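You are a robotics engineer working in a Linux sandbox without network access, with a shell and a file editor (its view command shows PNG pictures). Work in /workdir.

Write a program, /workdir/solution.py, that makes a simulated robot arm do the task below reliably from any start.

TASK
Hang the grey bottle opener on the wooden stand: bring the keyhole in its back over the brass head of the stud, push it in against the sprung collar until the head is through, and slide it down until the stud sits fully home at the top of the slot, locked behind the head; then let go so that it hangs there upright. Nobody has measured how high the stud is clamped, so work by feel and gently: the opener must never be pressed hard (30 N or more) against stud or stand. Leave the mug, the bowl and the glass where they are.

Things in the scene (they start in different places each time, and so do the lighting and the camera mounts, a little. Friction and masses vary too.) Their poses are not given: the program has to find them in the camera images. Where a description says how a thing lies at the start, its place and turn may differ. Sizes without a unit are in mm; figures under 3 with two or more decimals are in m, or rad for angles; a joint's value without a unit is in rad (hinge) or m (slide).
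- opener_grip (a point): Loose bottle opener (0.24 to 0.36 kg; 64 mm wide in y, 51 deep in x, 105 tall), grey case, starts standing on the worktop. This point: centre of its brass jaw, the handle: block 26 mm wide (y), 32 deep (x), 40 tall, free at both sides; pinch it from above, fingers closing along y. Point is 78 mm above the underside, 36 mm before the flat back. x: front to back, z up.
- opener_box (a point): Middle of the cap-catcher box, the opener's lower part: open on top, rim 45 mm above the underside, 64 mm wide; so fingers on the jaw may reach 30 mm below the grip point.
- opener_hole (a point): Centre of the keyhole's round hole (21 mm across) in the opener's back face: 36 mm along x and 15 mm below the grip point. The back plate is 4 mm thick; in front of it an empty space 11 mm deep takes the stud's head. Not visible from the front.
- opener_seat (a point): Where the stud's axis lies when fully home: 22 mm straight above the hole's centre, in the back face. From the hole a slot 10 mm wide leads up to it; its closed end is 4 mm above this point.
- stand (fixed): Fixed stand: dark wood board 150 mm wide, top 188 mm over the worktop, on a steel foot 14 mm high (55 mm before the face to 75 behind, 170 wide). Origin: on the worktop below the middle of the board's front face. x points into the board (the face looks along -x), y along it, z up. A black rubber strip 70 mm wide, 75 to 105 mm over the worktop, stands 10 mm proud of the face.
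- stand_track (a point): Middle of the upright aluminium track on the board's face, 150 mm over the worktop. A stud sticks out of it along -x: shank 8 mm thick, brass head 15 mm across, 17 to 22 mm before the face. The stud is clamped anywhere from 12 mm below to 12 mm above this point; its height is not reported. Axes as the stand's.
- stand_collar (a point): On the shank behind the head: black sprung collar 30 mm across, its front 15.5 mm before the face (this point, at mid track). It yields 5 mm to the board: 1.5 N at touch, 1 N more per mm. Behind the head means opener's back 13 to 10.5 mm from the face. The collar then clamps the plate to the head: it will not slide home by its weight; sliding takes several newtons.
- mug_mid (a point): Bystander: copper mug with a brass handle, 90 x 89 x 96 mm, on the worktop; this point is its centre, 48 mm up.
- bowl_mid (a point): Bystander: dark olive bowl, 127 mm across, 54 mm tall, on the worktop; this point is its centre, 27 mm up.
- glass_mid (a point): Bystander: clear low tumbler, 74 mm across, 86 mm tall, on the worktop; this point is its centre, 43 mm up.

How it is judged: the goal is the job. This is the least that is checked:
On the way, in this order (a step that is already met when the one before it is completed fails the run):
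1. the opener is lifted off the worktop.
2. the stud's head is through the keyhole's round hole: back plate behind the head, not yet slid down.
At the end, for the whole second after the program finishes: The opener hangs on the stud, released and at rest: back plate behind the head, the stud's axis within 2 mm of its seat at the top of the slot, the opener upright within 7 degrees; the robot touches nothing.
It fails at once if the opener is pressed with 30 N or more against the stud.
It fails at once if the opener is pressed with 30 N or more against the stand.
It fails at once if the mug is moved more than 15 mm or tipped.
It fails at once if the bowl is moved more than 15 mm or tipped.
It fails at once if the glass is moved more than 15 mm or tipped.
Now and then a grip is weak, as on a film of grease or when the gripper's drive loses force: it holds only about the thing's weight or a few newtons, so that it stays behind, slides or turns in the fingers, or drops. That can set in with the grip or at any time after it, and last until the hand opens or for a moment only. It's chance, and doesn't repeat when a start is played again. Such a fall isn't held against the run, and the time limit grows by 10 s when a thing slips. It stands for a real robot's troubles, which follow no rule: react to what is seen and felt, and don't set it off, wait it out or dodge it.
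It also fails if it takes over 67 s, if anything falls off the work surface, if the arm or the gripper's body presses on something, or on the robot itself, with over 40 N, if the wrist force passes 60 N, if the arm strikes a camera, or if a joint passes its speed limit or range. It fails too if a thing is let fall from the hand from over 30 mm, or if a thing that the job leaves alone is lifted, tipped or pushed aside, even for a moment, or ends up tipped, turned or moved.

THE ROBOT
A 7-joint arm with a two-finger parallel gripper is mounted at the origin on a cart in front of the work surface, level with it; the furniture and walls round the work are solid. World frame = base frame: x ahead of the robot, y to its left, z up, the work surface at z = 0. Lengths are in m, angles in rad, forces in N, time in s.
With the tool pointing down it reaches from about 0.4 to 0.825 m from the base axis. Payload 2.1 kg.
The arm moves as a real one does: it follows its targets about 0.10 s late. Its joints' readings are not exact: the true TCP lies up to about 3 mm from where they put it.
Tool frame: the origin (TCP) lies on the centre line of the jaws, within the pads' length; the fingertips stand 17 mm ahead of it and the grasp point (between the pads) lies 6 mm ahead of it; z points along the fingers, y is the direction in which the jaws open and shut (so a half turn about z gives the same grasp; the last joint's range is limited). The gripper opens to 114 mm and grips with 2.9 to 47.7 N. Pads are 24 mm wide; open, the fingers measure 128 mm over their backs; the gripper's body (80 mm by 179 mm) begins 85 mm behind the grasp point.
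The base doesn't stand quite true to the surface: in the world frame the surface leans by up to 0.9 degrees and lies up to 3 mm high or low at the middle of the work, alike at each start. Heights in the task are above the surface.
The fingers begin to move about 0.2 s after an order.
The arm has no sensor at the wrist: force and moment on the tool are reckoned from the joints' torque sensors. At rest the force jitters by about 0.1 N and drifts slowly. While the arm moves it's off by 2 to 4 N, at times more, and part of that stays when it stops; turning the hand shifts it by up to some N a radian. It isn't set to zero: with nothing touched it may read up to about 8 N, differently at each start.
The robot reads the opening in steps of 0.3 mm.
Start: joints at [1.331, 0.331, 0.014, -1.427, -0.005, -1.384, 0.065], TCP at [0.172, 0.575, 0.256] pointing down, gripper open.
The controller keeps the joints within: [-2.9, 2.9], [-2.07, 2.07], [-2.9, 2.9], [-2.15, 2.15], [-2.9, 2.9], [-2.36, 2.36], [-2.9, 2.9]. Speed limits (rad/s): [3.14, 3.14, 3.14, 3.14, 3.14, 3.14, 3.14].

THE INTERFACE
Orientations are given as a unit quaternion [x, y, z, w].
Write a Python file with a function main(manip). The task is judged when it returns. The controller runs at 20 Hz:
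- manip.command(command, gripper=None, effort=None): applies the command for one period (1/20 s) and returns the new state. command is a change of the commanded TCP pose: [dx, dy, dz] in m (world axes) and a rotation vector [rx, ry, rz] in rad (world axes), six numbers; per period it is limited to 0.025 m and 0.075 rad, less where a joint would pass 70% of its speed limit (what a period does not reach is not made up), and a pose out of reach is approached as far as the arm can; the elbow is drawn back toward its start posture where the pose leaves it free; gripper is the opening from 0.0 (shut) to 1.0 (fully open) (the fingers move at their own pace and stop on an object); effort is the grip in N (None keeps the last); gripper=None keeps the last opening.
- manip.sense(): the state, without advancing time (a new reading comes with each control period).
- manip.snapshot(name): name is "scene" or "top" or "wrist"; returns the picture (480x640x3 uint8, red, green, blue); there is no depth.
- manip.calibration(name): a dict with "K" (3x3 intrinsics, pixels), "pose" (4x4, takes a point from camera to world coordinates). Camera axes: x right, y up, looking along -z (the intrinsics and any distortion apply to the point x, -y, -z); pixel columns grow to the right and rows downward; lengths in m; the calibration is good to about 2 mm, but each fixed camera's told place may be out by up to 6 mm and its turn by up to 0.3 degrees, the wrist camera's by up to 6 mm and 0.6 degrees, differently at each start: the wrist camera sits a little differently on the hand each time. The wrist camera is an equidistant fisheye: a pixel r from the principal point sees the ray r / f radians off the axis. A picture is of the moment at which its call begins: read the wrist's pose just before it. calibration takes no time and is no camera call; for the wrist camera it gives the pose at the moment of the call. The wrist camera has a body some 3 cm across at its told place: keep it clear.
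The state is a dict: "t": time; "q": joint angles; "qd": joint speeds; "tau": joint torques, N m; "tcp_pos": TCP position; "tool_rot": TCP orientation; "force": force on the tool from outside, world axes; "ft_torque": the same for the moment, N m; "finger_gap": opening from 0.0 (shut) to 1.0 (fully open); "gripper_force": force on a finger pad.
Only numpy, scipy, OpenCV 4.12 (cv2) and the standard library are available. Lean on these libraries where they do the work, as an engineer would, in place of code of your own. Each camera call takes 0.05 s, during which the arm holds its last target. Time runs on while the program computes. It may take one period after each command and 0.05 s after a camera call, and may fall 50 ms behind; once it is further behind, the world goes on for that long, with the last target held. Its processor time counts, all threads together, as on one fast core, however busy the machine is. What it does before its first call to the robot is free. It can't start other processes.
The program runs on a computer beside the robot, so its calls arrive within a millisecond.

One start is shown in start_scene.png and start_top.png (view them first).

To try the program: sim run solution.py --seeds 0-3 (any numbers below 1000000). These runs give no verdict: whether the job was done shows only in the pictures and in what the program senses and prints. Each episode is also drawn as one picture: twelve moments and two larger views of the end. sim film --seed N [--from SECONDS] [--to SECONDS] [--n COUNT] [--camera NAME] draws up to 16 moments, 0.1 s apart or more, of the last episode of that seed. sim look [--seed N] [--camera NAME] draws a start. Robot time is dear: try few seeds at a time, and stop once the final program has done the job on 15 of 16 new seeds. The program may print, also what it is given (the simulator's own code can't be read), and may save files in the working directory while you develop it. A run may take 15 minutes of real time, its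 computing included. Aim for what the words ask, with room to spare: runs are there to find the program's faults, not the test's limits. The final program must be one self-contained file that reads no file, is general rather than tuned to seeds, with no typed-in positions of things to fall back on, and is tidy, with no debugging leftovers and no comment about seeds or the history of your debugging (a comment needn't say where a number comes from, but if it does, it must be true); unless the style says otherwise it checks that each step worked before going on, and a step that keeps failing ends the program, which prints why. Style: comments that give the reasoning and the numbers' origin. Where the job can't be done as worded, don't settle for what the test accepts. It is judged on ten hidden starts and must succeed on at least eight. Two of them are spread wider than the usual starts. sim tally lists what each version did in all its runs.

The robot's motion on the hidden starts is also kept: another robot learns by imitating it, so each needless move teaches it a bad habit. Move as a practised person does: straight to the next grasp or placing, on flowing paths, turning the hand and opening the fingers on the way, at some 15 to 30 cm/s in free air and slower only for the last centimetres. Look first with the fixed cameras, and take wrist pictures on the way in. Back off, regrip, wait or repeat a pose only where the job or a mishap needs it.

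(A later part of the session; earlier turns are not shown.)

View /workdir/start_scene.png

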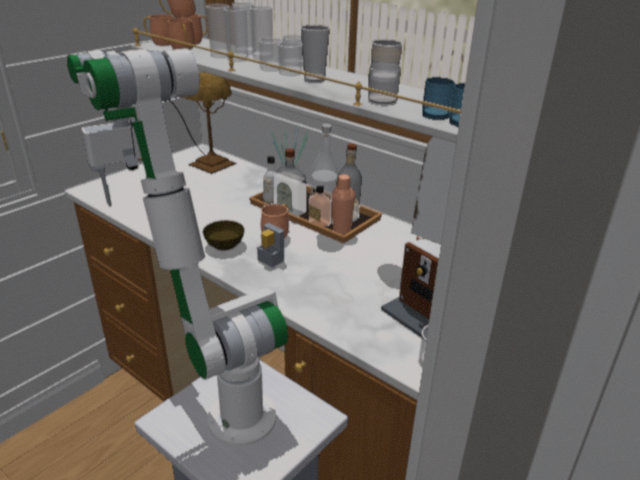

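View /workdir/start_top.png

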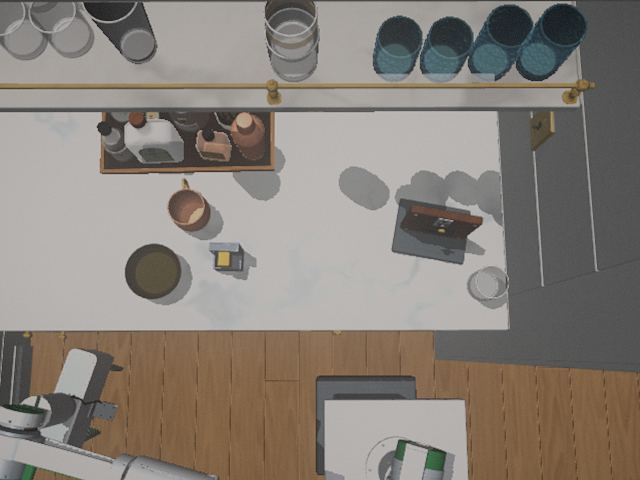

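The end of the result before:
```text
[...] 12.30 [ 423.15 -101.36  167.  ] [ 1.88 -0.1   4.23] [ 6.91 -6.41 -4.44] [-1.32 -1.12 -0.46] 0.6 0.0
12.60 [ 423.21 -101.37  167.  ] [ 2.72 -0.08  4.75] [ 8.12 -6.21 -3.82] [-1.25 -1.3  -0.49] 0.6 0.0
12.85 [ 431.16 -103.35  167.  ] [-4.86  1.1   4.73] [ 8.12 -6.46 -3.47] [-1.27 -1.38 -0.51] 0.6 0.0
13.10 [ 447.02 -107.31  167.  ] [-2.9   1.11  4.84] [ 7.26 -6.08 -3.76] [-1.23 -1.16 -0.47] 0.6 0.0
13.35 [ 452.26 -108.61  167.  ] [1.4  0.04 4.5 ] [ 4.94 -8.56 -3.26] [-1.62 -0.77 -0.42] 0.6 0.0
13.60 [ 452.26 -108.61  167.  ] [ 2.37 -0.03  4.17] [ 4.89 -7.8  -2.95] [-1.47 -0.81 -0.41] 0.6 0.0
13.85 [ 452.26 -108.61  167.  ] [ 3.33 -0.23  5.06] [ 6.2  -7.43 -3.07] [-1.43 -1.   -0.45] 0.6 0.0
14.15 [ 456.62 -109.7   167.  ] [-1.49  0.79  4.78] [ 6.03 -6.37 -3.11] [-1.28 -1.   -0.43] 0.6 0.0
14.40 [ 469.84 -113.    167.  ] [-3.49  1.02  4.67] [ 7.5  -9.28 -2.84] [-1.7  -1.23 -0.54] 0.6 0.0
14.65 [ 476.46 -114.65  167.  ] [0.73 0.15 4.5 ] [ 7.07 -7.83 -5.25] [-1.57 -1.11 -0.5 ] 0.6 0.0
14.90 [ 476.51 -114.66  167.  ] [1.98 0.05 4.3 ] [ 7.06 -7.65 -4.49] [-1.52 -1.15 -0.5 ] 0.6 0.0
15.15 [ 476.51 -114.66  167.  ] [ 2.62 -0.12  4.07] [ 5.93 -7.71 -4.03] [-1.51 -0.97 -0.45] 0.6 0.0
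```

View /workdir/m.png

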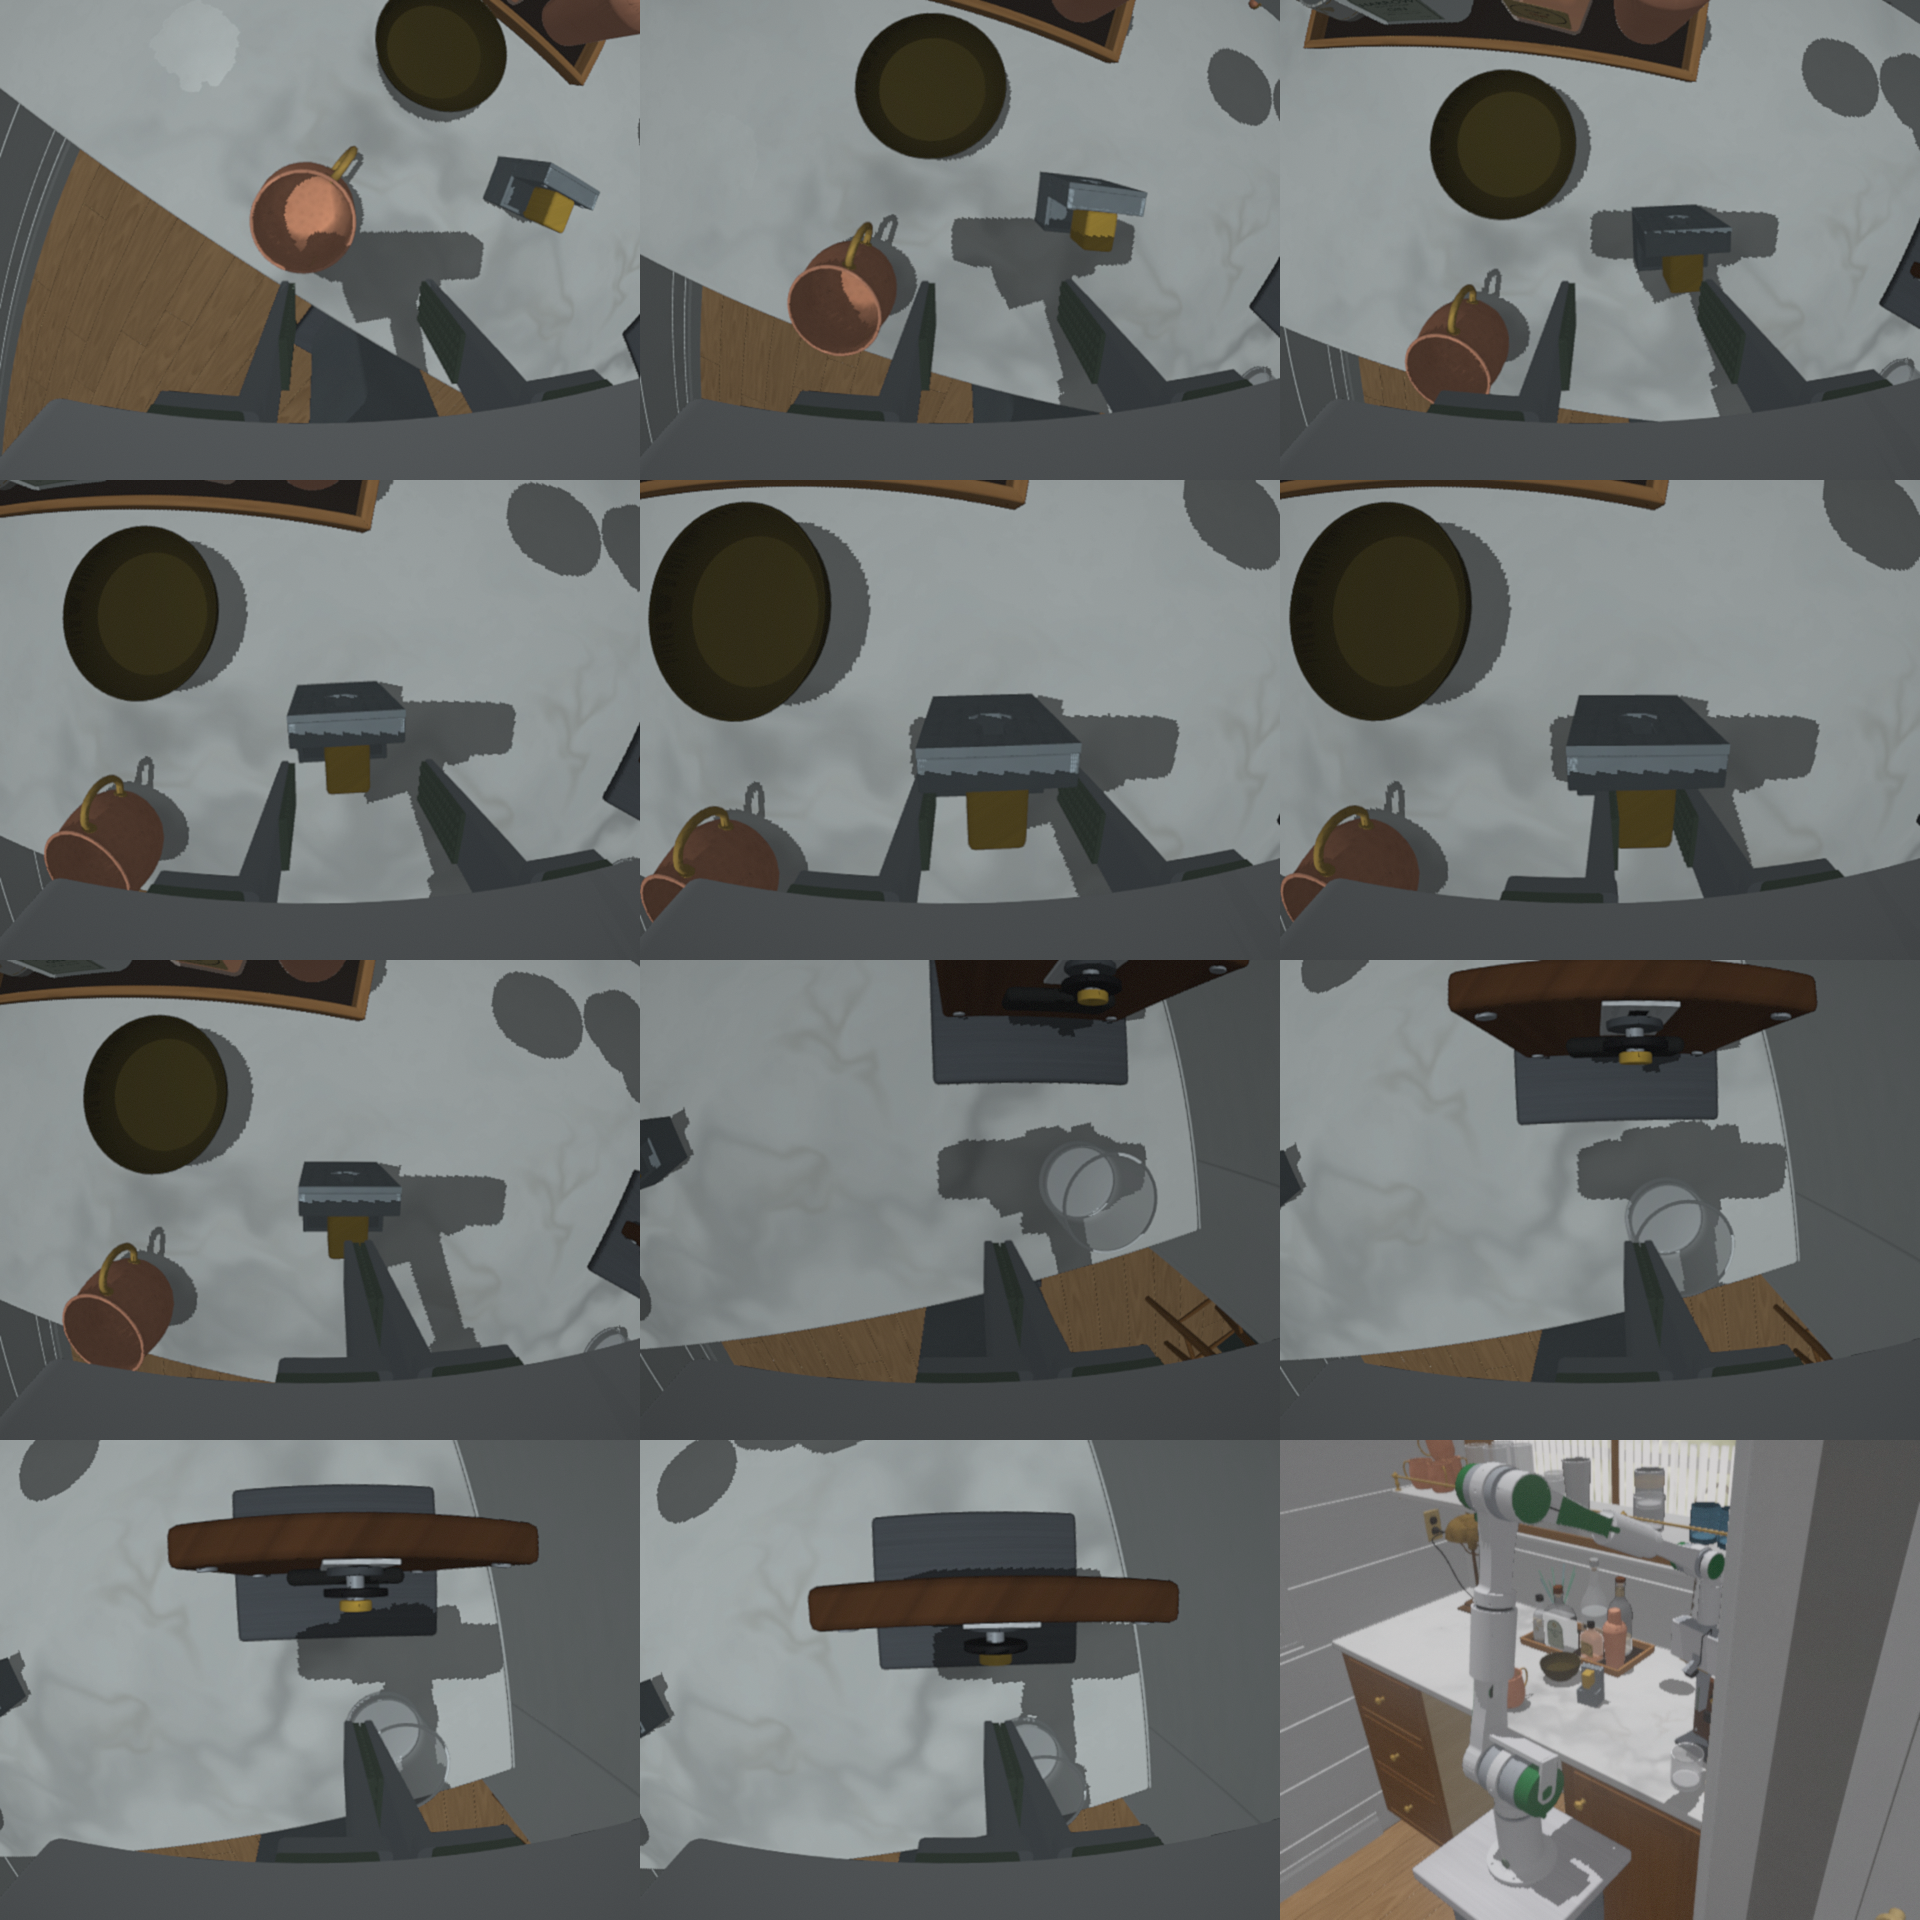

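```bash
cd /workdir; python3 -c "
import cv2,numpy as np,pickle
log,pics=pickle.load(open('data/ex2.pkl','rb'))
l1,p1=pickle.load(open('data/ex1.pkl','rb'))
def z(p,x,y,w=240,h=200,k=4): 
    im=p['im'][y:y+h,x:x+w,::-1]; return cv2.resize(np.clip((im/255.)**.7*300,0,255).astype(np.uint8),None,fx=k,fy=k,interpolation=cv2.INTER_CUBIC)
cv2.imwrite('m.png',np.vstack([np.hstack([z(pics[7],240,200),z(pics[6],240,200)]),np.hstack([z(pics[3],340,120),z(p1[4],200,0)])]))
cv2.imwrite('m2.png',np.vstack([np.hstack([z(pics[10],140,0,480,200,3)]),z(pics[11],120,40,480,200,3),z(pics[2],120,260,480,200,3)]))
"
```

View /workdir/m.png

View /workdir/m2.png

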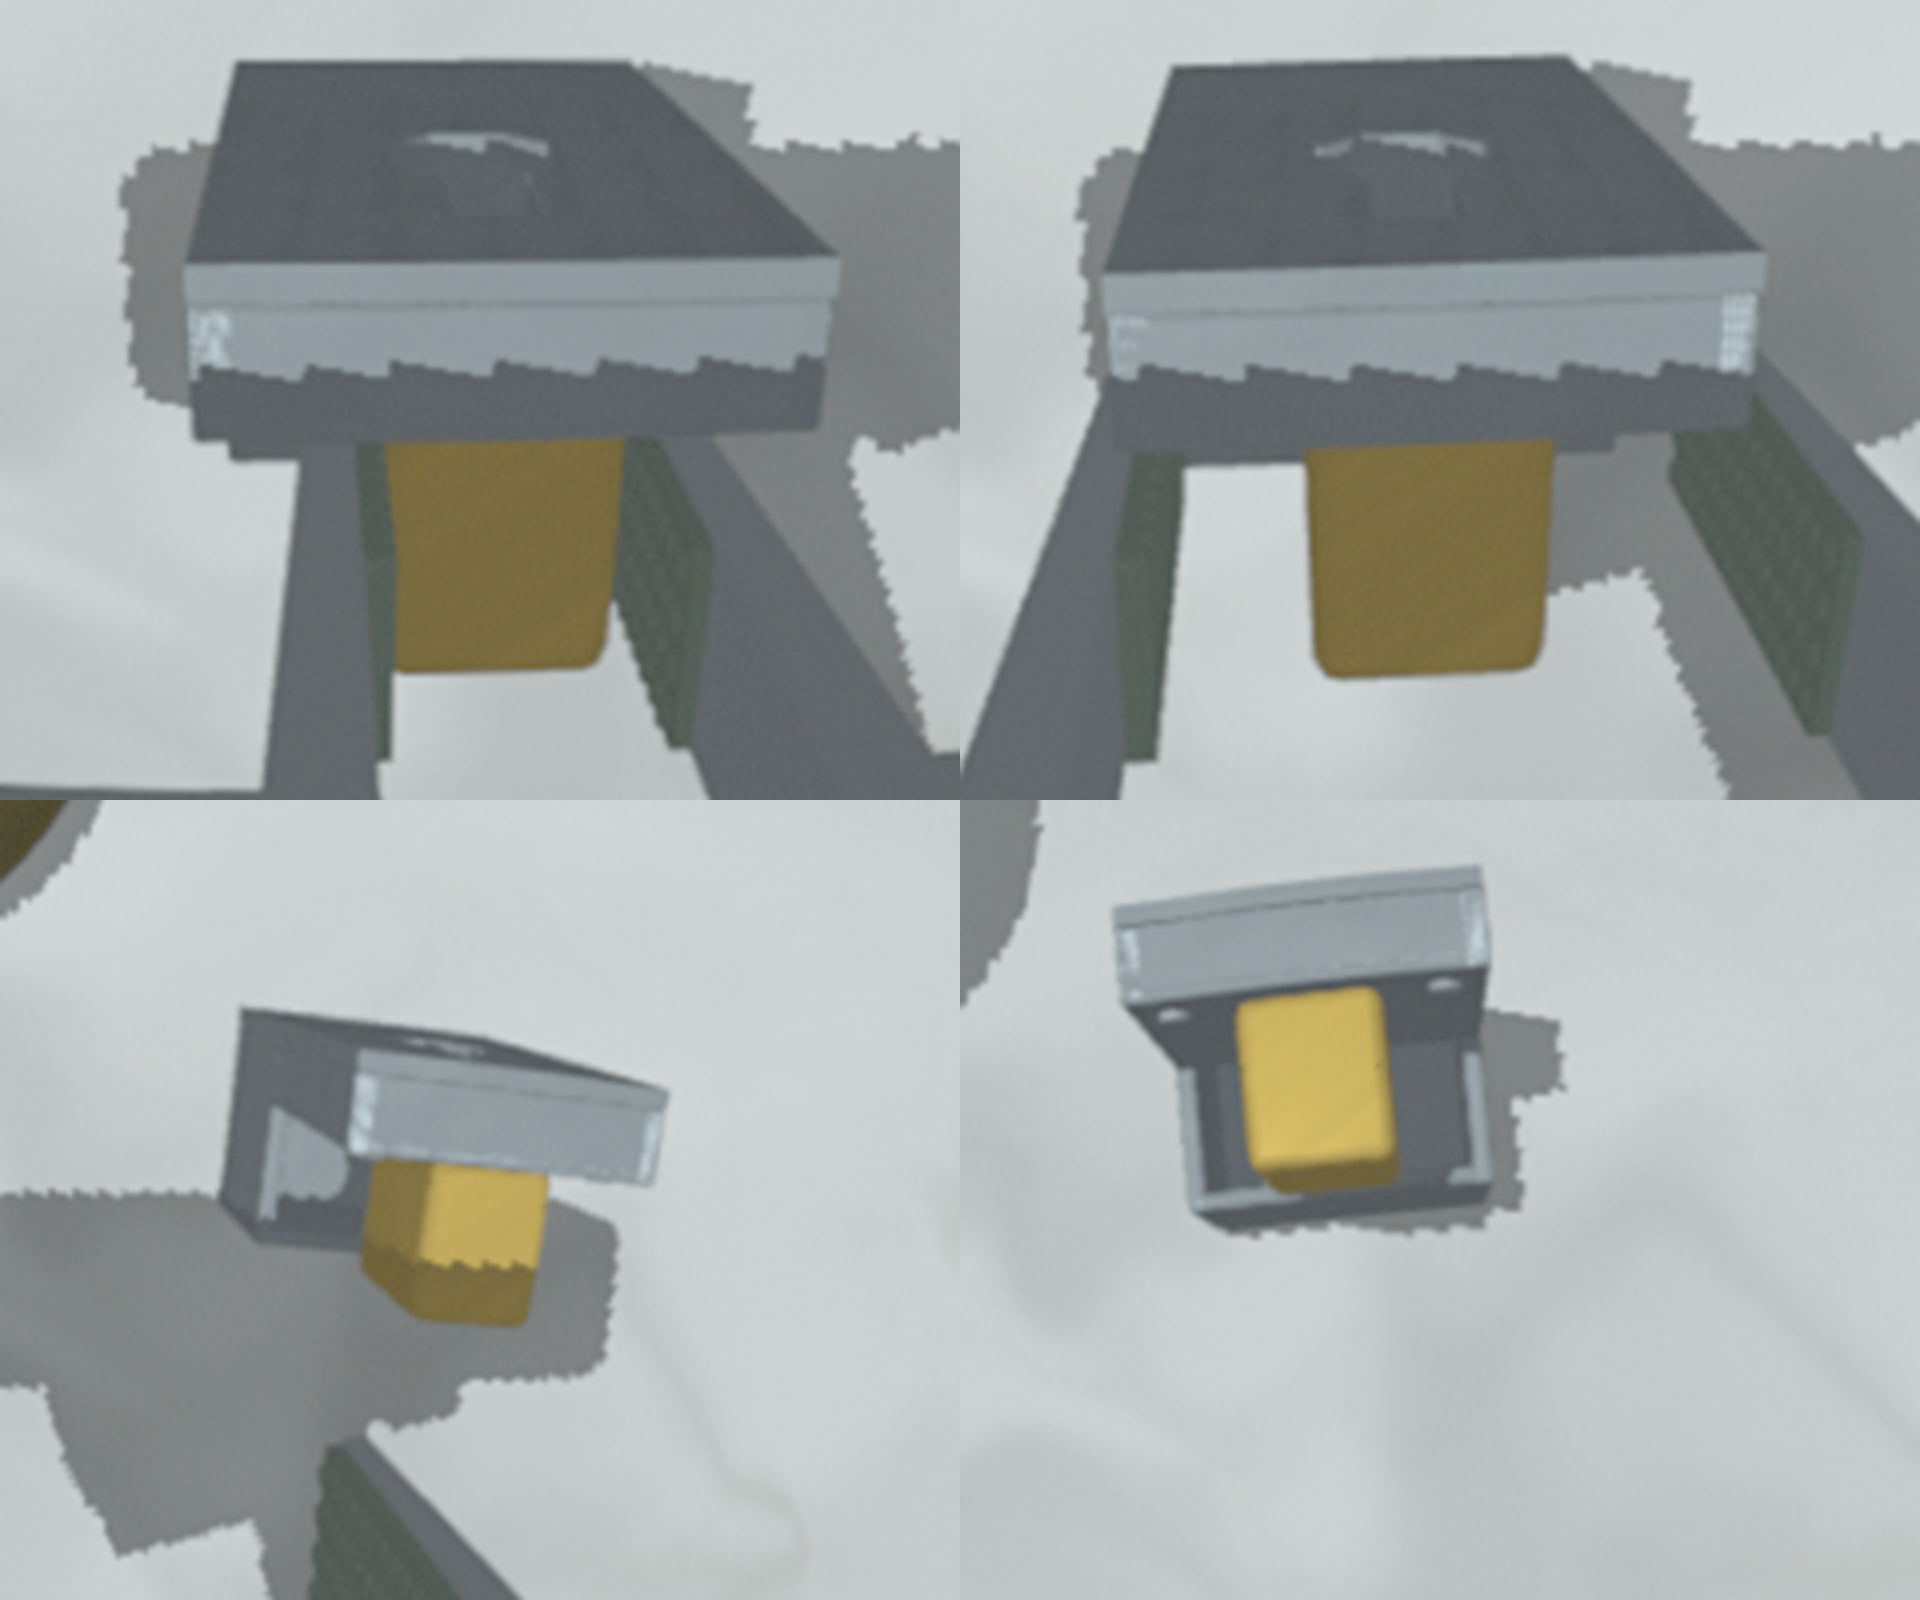

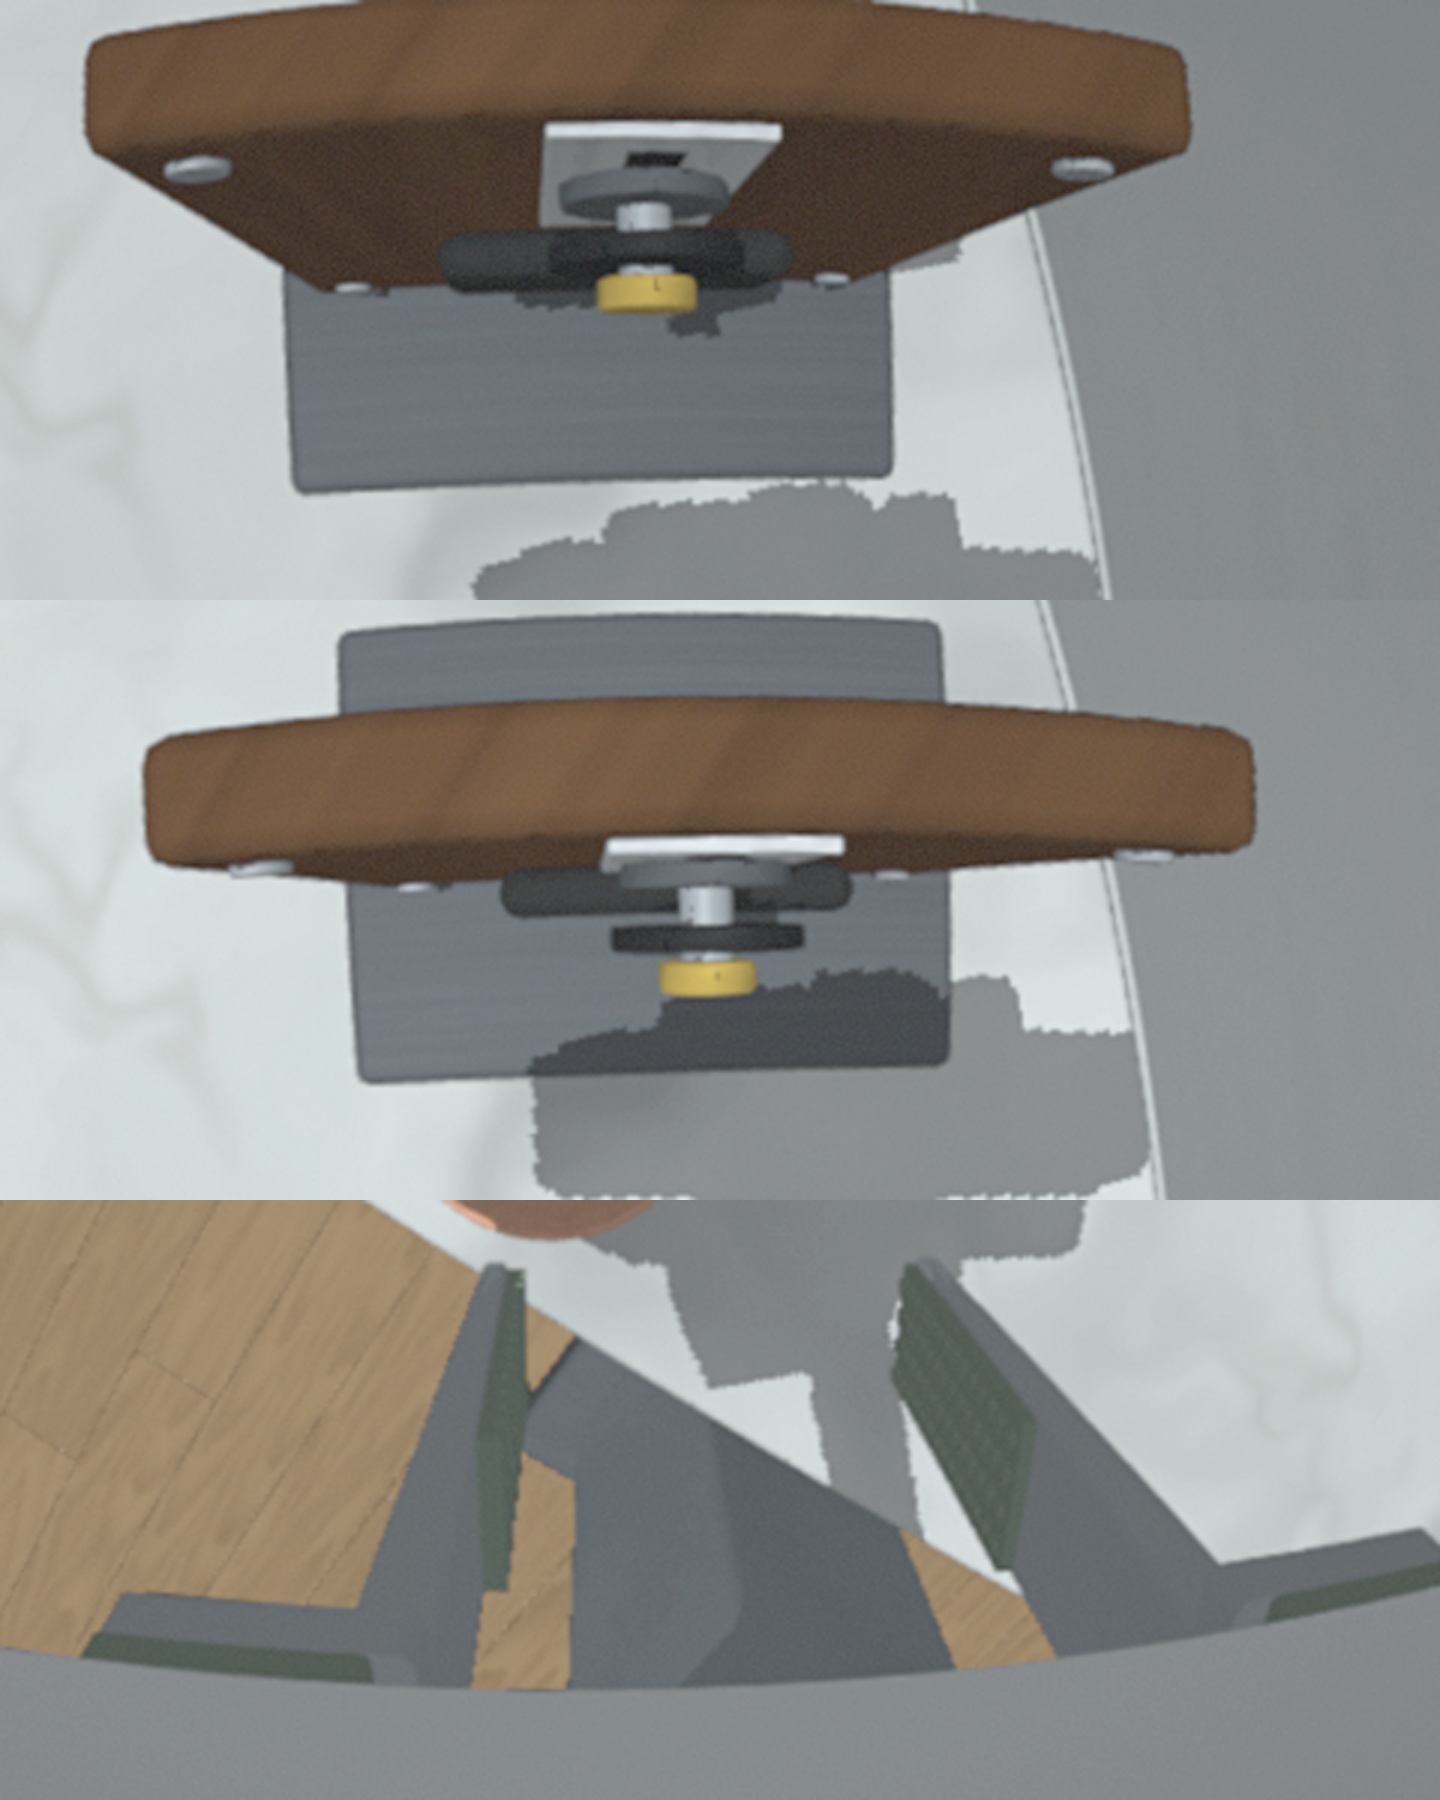

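```bash
cd /workdir; cat > vis.py <<'E'
import itertools
import cv2
import numpy as np
from scipy.spatial.transform import Rotation

cv2.setNumThreads(1)
MM = 1e-3
DEG = np.pi / 180
inv = np.linalg.inv


def pose(pos=(0, 0, 0), rotvec=(0, 0, 0)):
    """4x4 transform (or a stack of them) from a position and a rotation vector."""
    pos, rotvec = np.broadcast_arrays(np.asarray(pos, float), np.asarray(rotvec, float))
    T = np.zeros(pos.shape[:-1] + (4, 4))
    T[..., :3, :3] = Rotation.from_rotvec(rotvec.copy()).as_matrix()
    T[..., :3, 3] = pos
    T[..., 3, 3] = 1
    return T


def twist(T):
    """Position and rotation vector of a transform, as six numbers."""
    return np.r_[T[:3, 3], Rotation.from_matrix(T[:3, :3]).as_rotvec()]


def apply(T, points):
    return points @ np.swapaxes(T[..., :3, :3], -1, -2) + (T[..., None, :3, 3] if T.ndim > 2 else T[:3, 3])


class View:
    def __init__(self, rgb, cal, fisheye):
        self.rgb = rgb.astype(np.float32)
        self.K, self.pose, self.fisheye = cal["K"], cal["pose"], fisheye

    def project(self, p):
        xy, depth = p[..., :2] * (1, -1), -p[..., 2:]
        if self.fisheye:
            r = np.hypot(xy[..., :1], xy[..., 1:]) + 1e-12
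            xy = xy * (np.arctan2(r, depth) / r)
        else:
            xy = xy / depth
        return xy * self.K[0, 0] + self.K[:2, 2]

    def ray(self, px):
        xy = (np.asarray(px, float) - self.K[:2, 2]) / self.K[0, 0]
        r = np.linalg.norm(xy)
        return np.array([xy[0], -xy[1], -(r / np.tan(r) if self.fisheye and r > 0 else 1)])

    def sample(self, px, image=None):
        px = px.astype(np.float32)
        return cv2.remap(self.rgb if image is None else image, px[..., 0], px[..., 1], cv2.INTER_LINEAR, borderMode=cv2.BORDER_REPLICATE)
E
cat > fing.py <<'E'
from vis import *
import pickle
log,pics=pickle.load(open('data/ex2.pkl','rb'))
l1,p1=pickle.load(open('data/ex1.pkl','rb'))
def z(p,x,y,w,h,k): 
    im=p['im'][y:y+h,x:x+w,::-1]; o=cv2.resize(np.clip((im/255.)**.7*400-40,0,255).astype(np.uint8),None,fx=k,fy=k,interpolation=cv2.INTER_CUBIC)
    for u in range(x,x+w,10): 
        for v in range(y,y+h,10): cv2.circle(o,(int((u-x+.5)*k),int((v-y+.5)*k)),1,(0,0,255),-1)
    return o
cv2.imwrite('m.png',z(p1[6],230,270,320,150,6))
print(p1[6]['s']['finger_gap']*114)
E
python3 fing.py
```

View /workdir/m.png

```text
62.600598907873874
```

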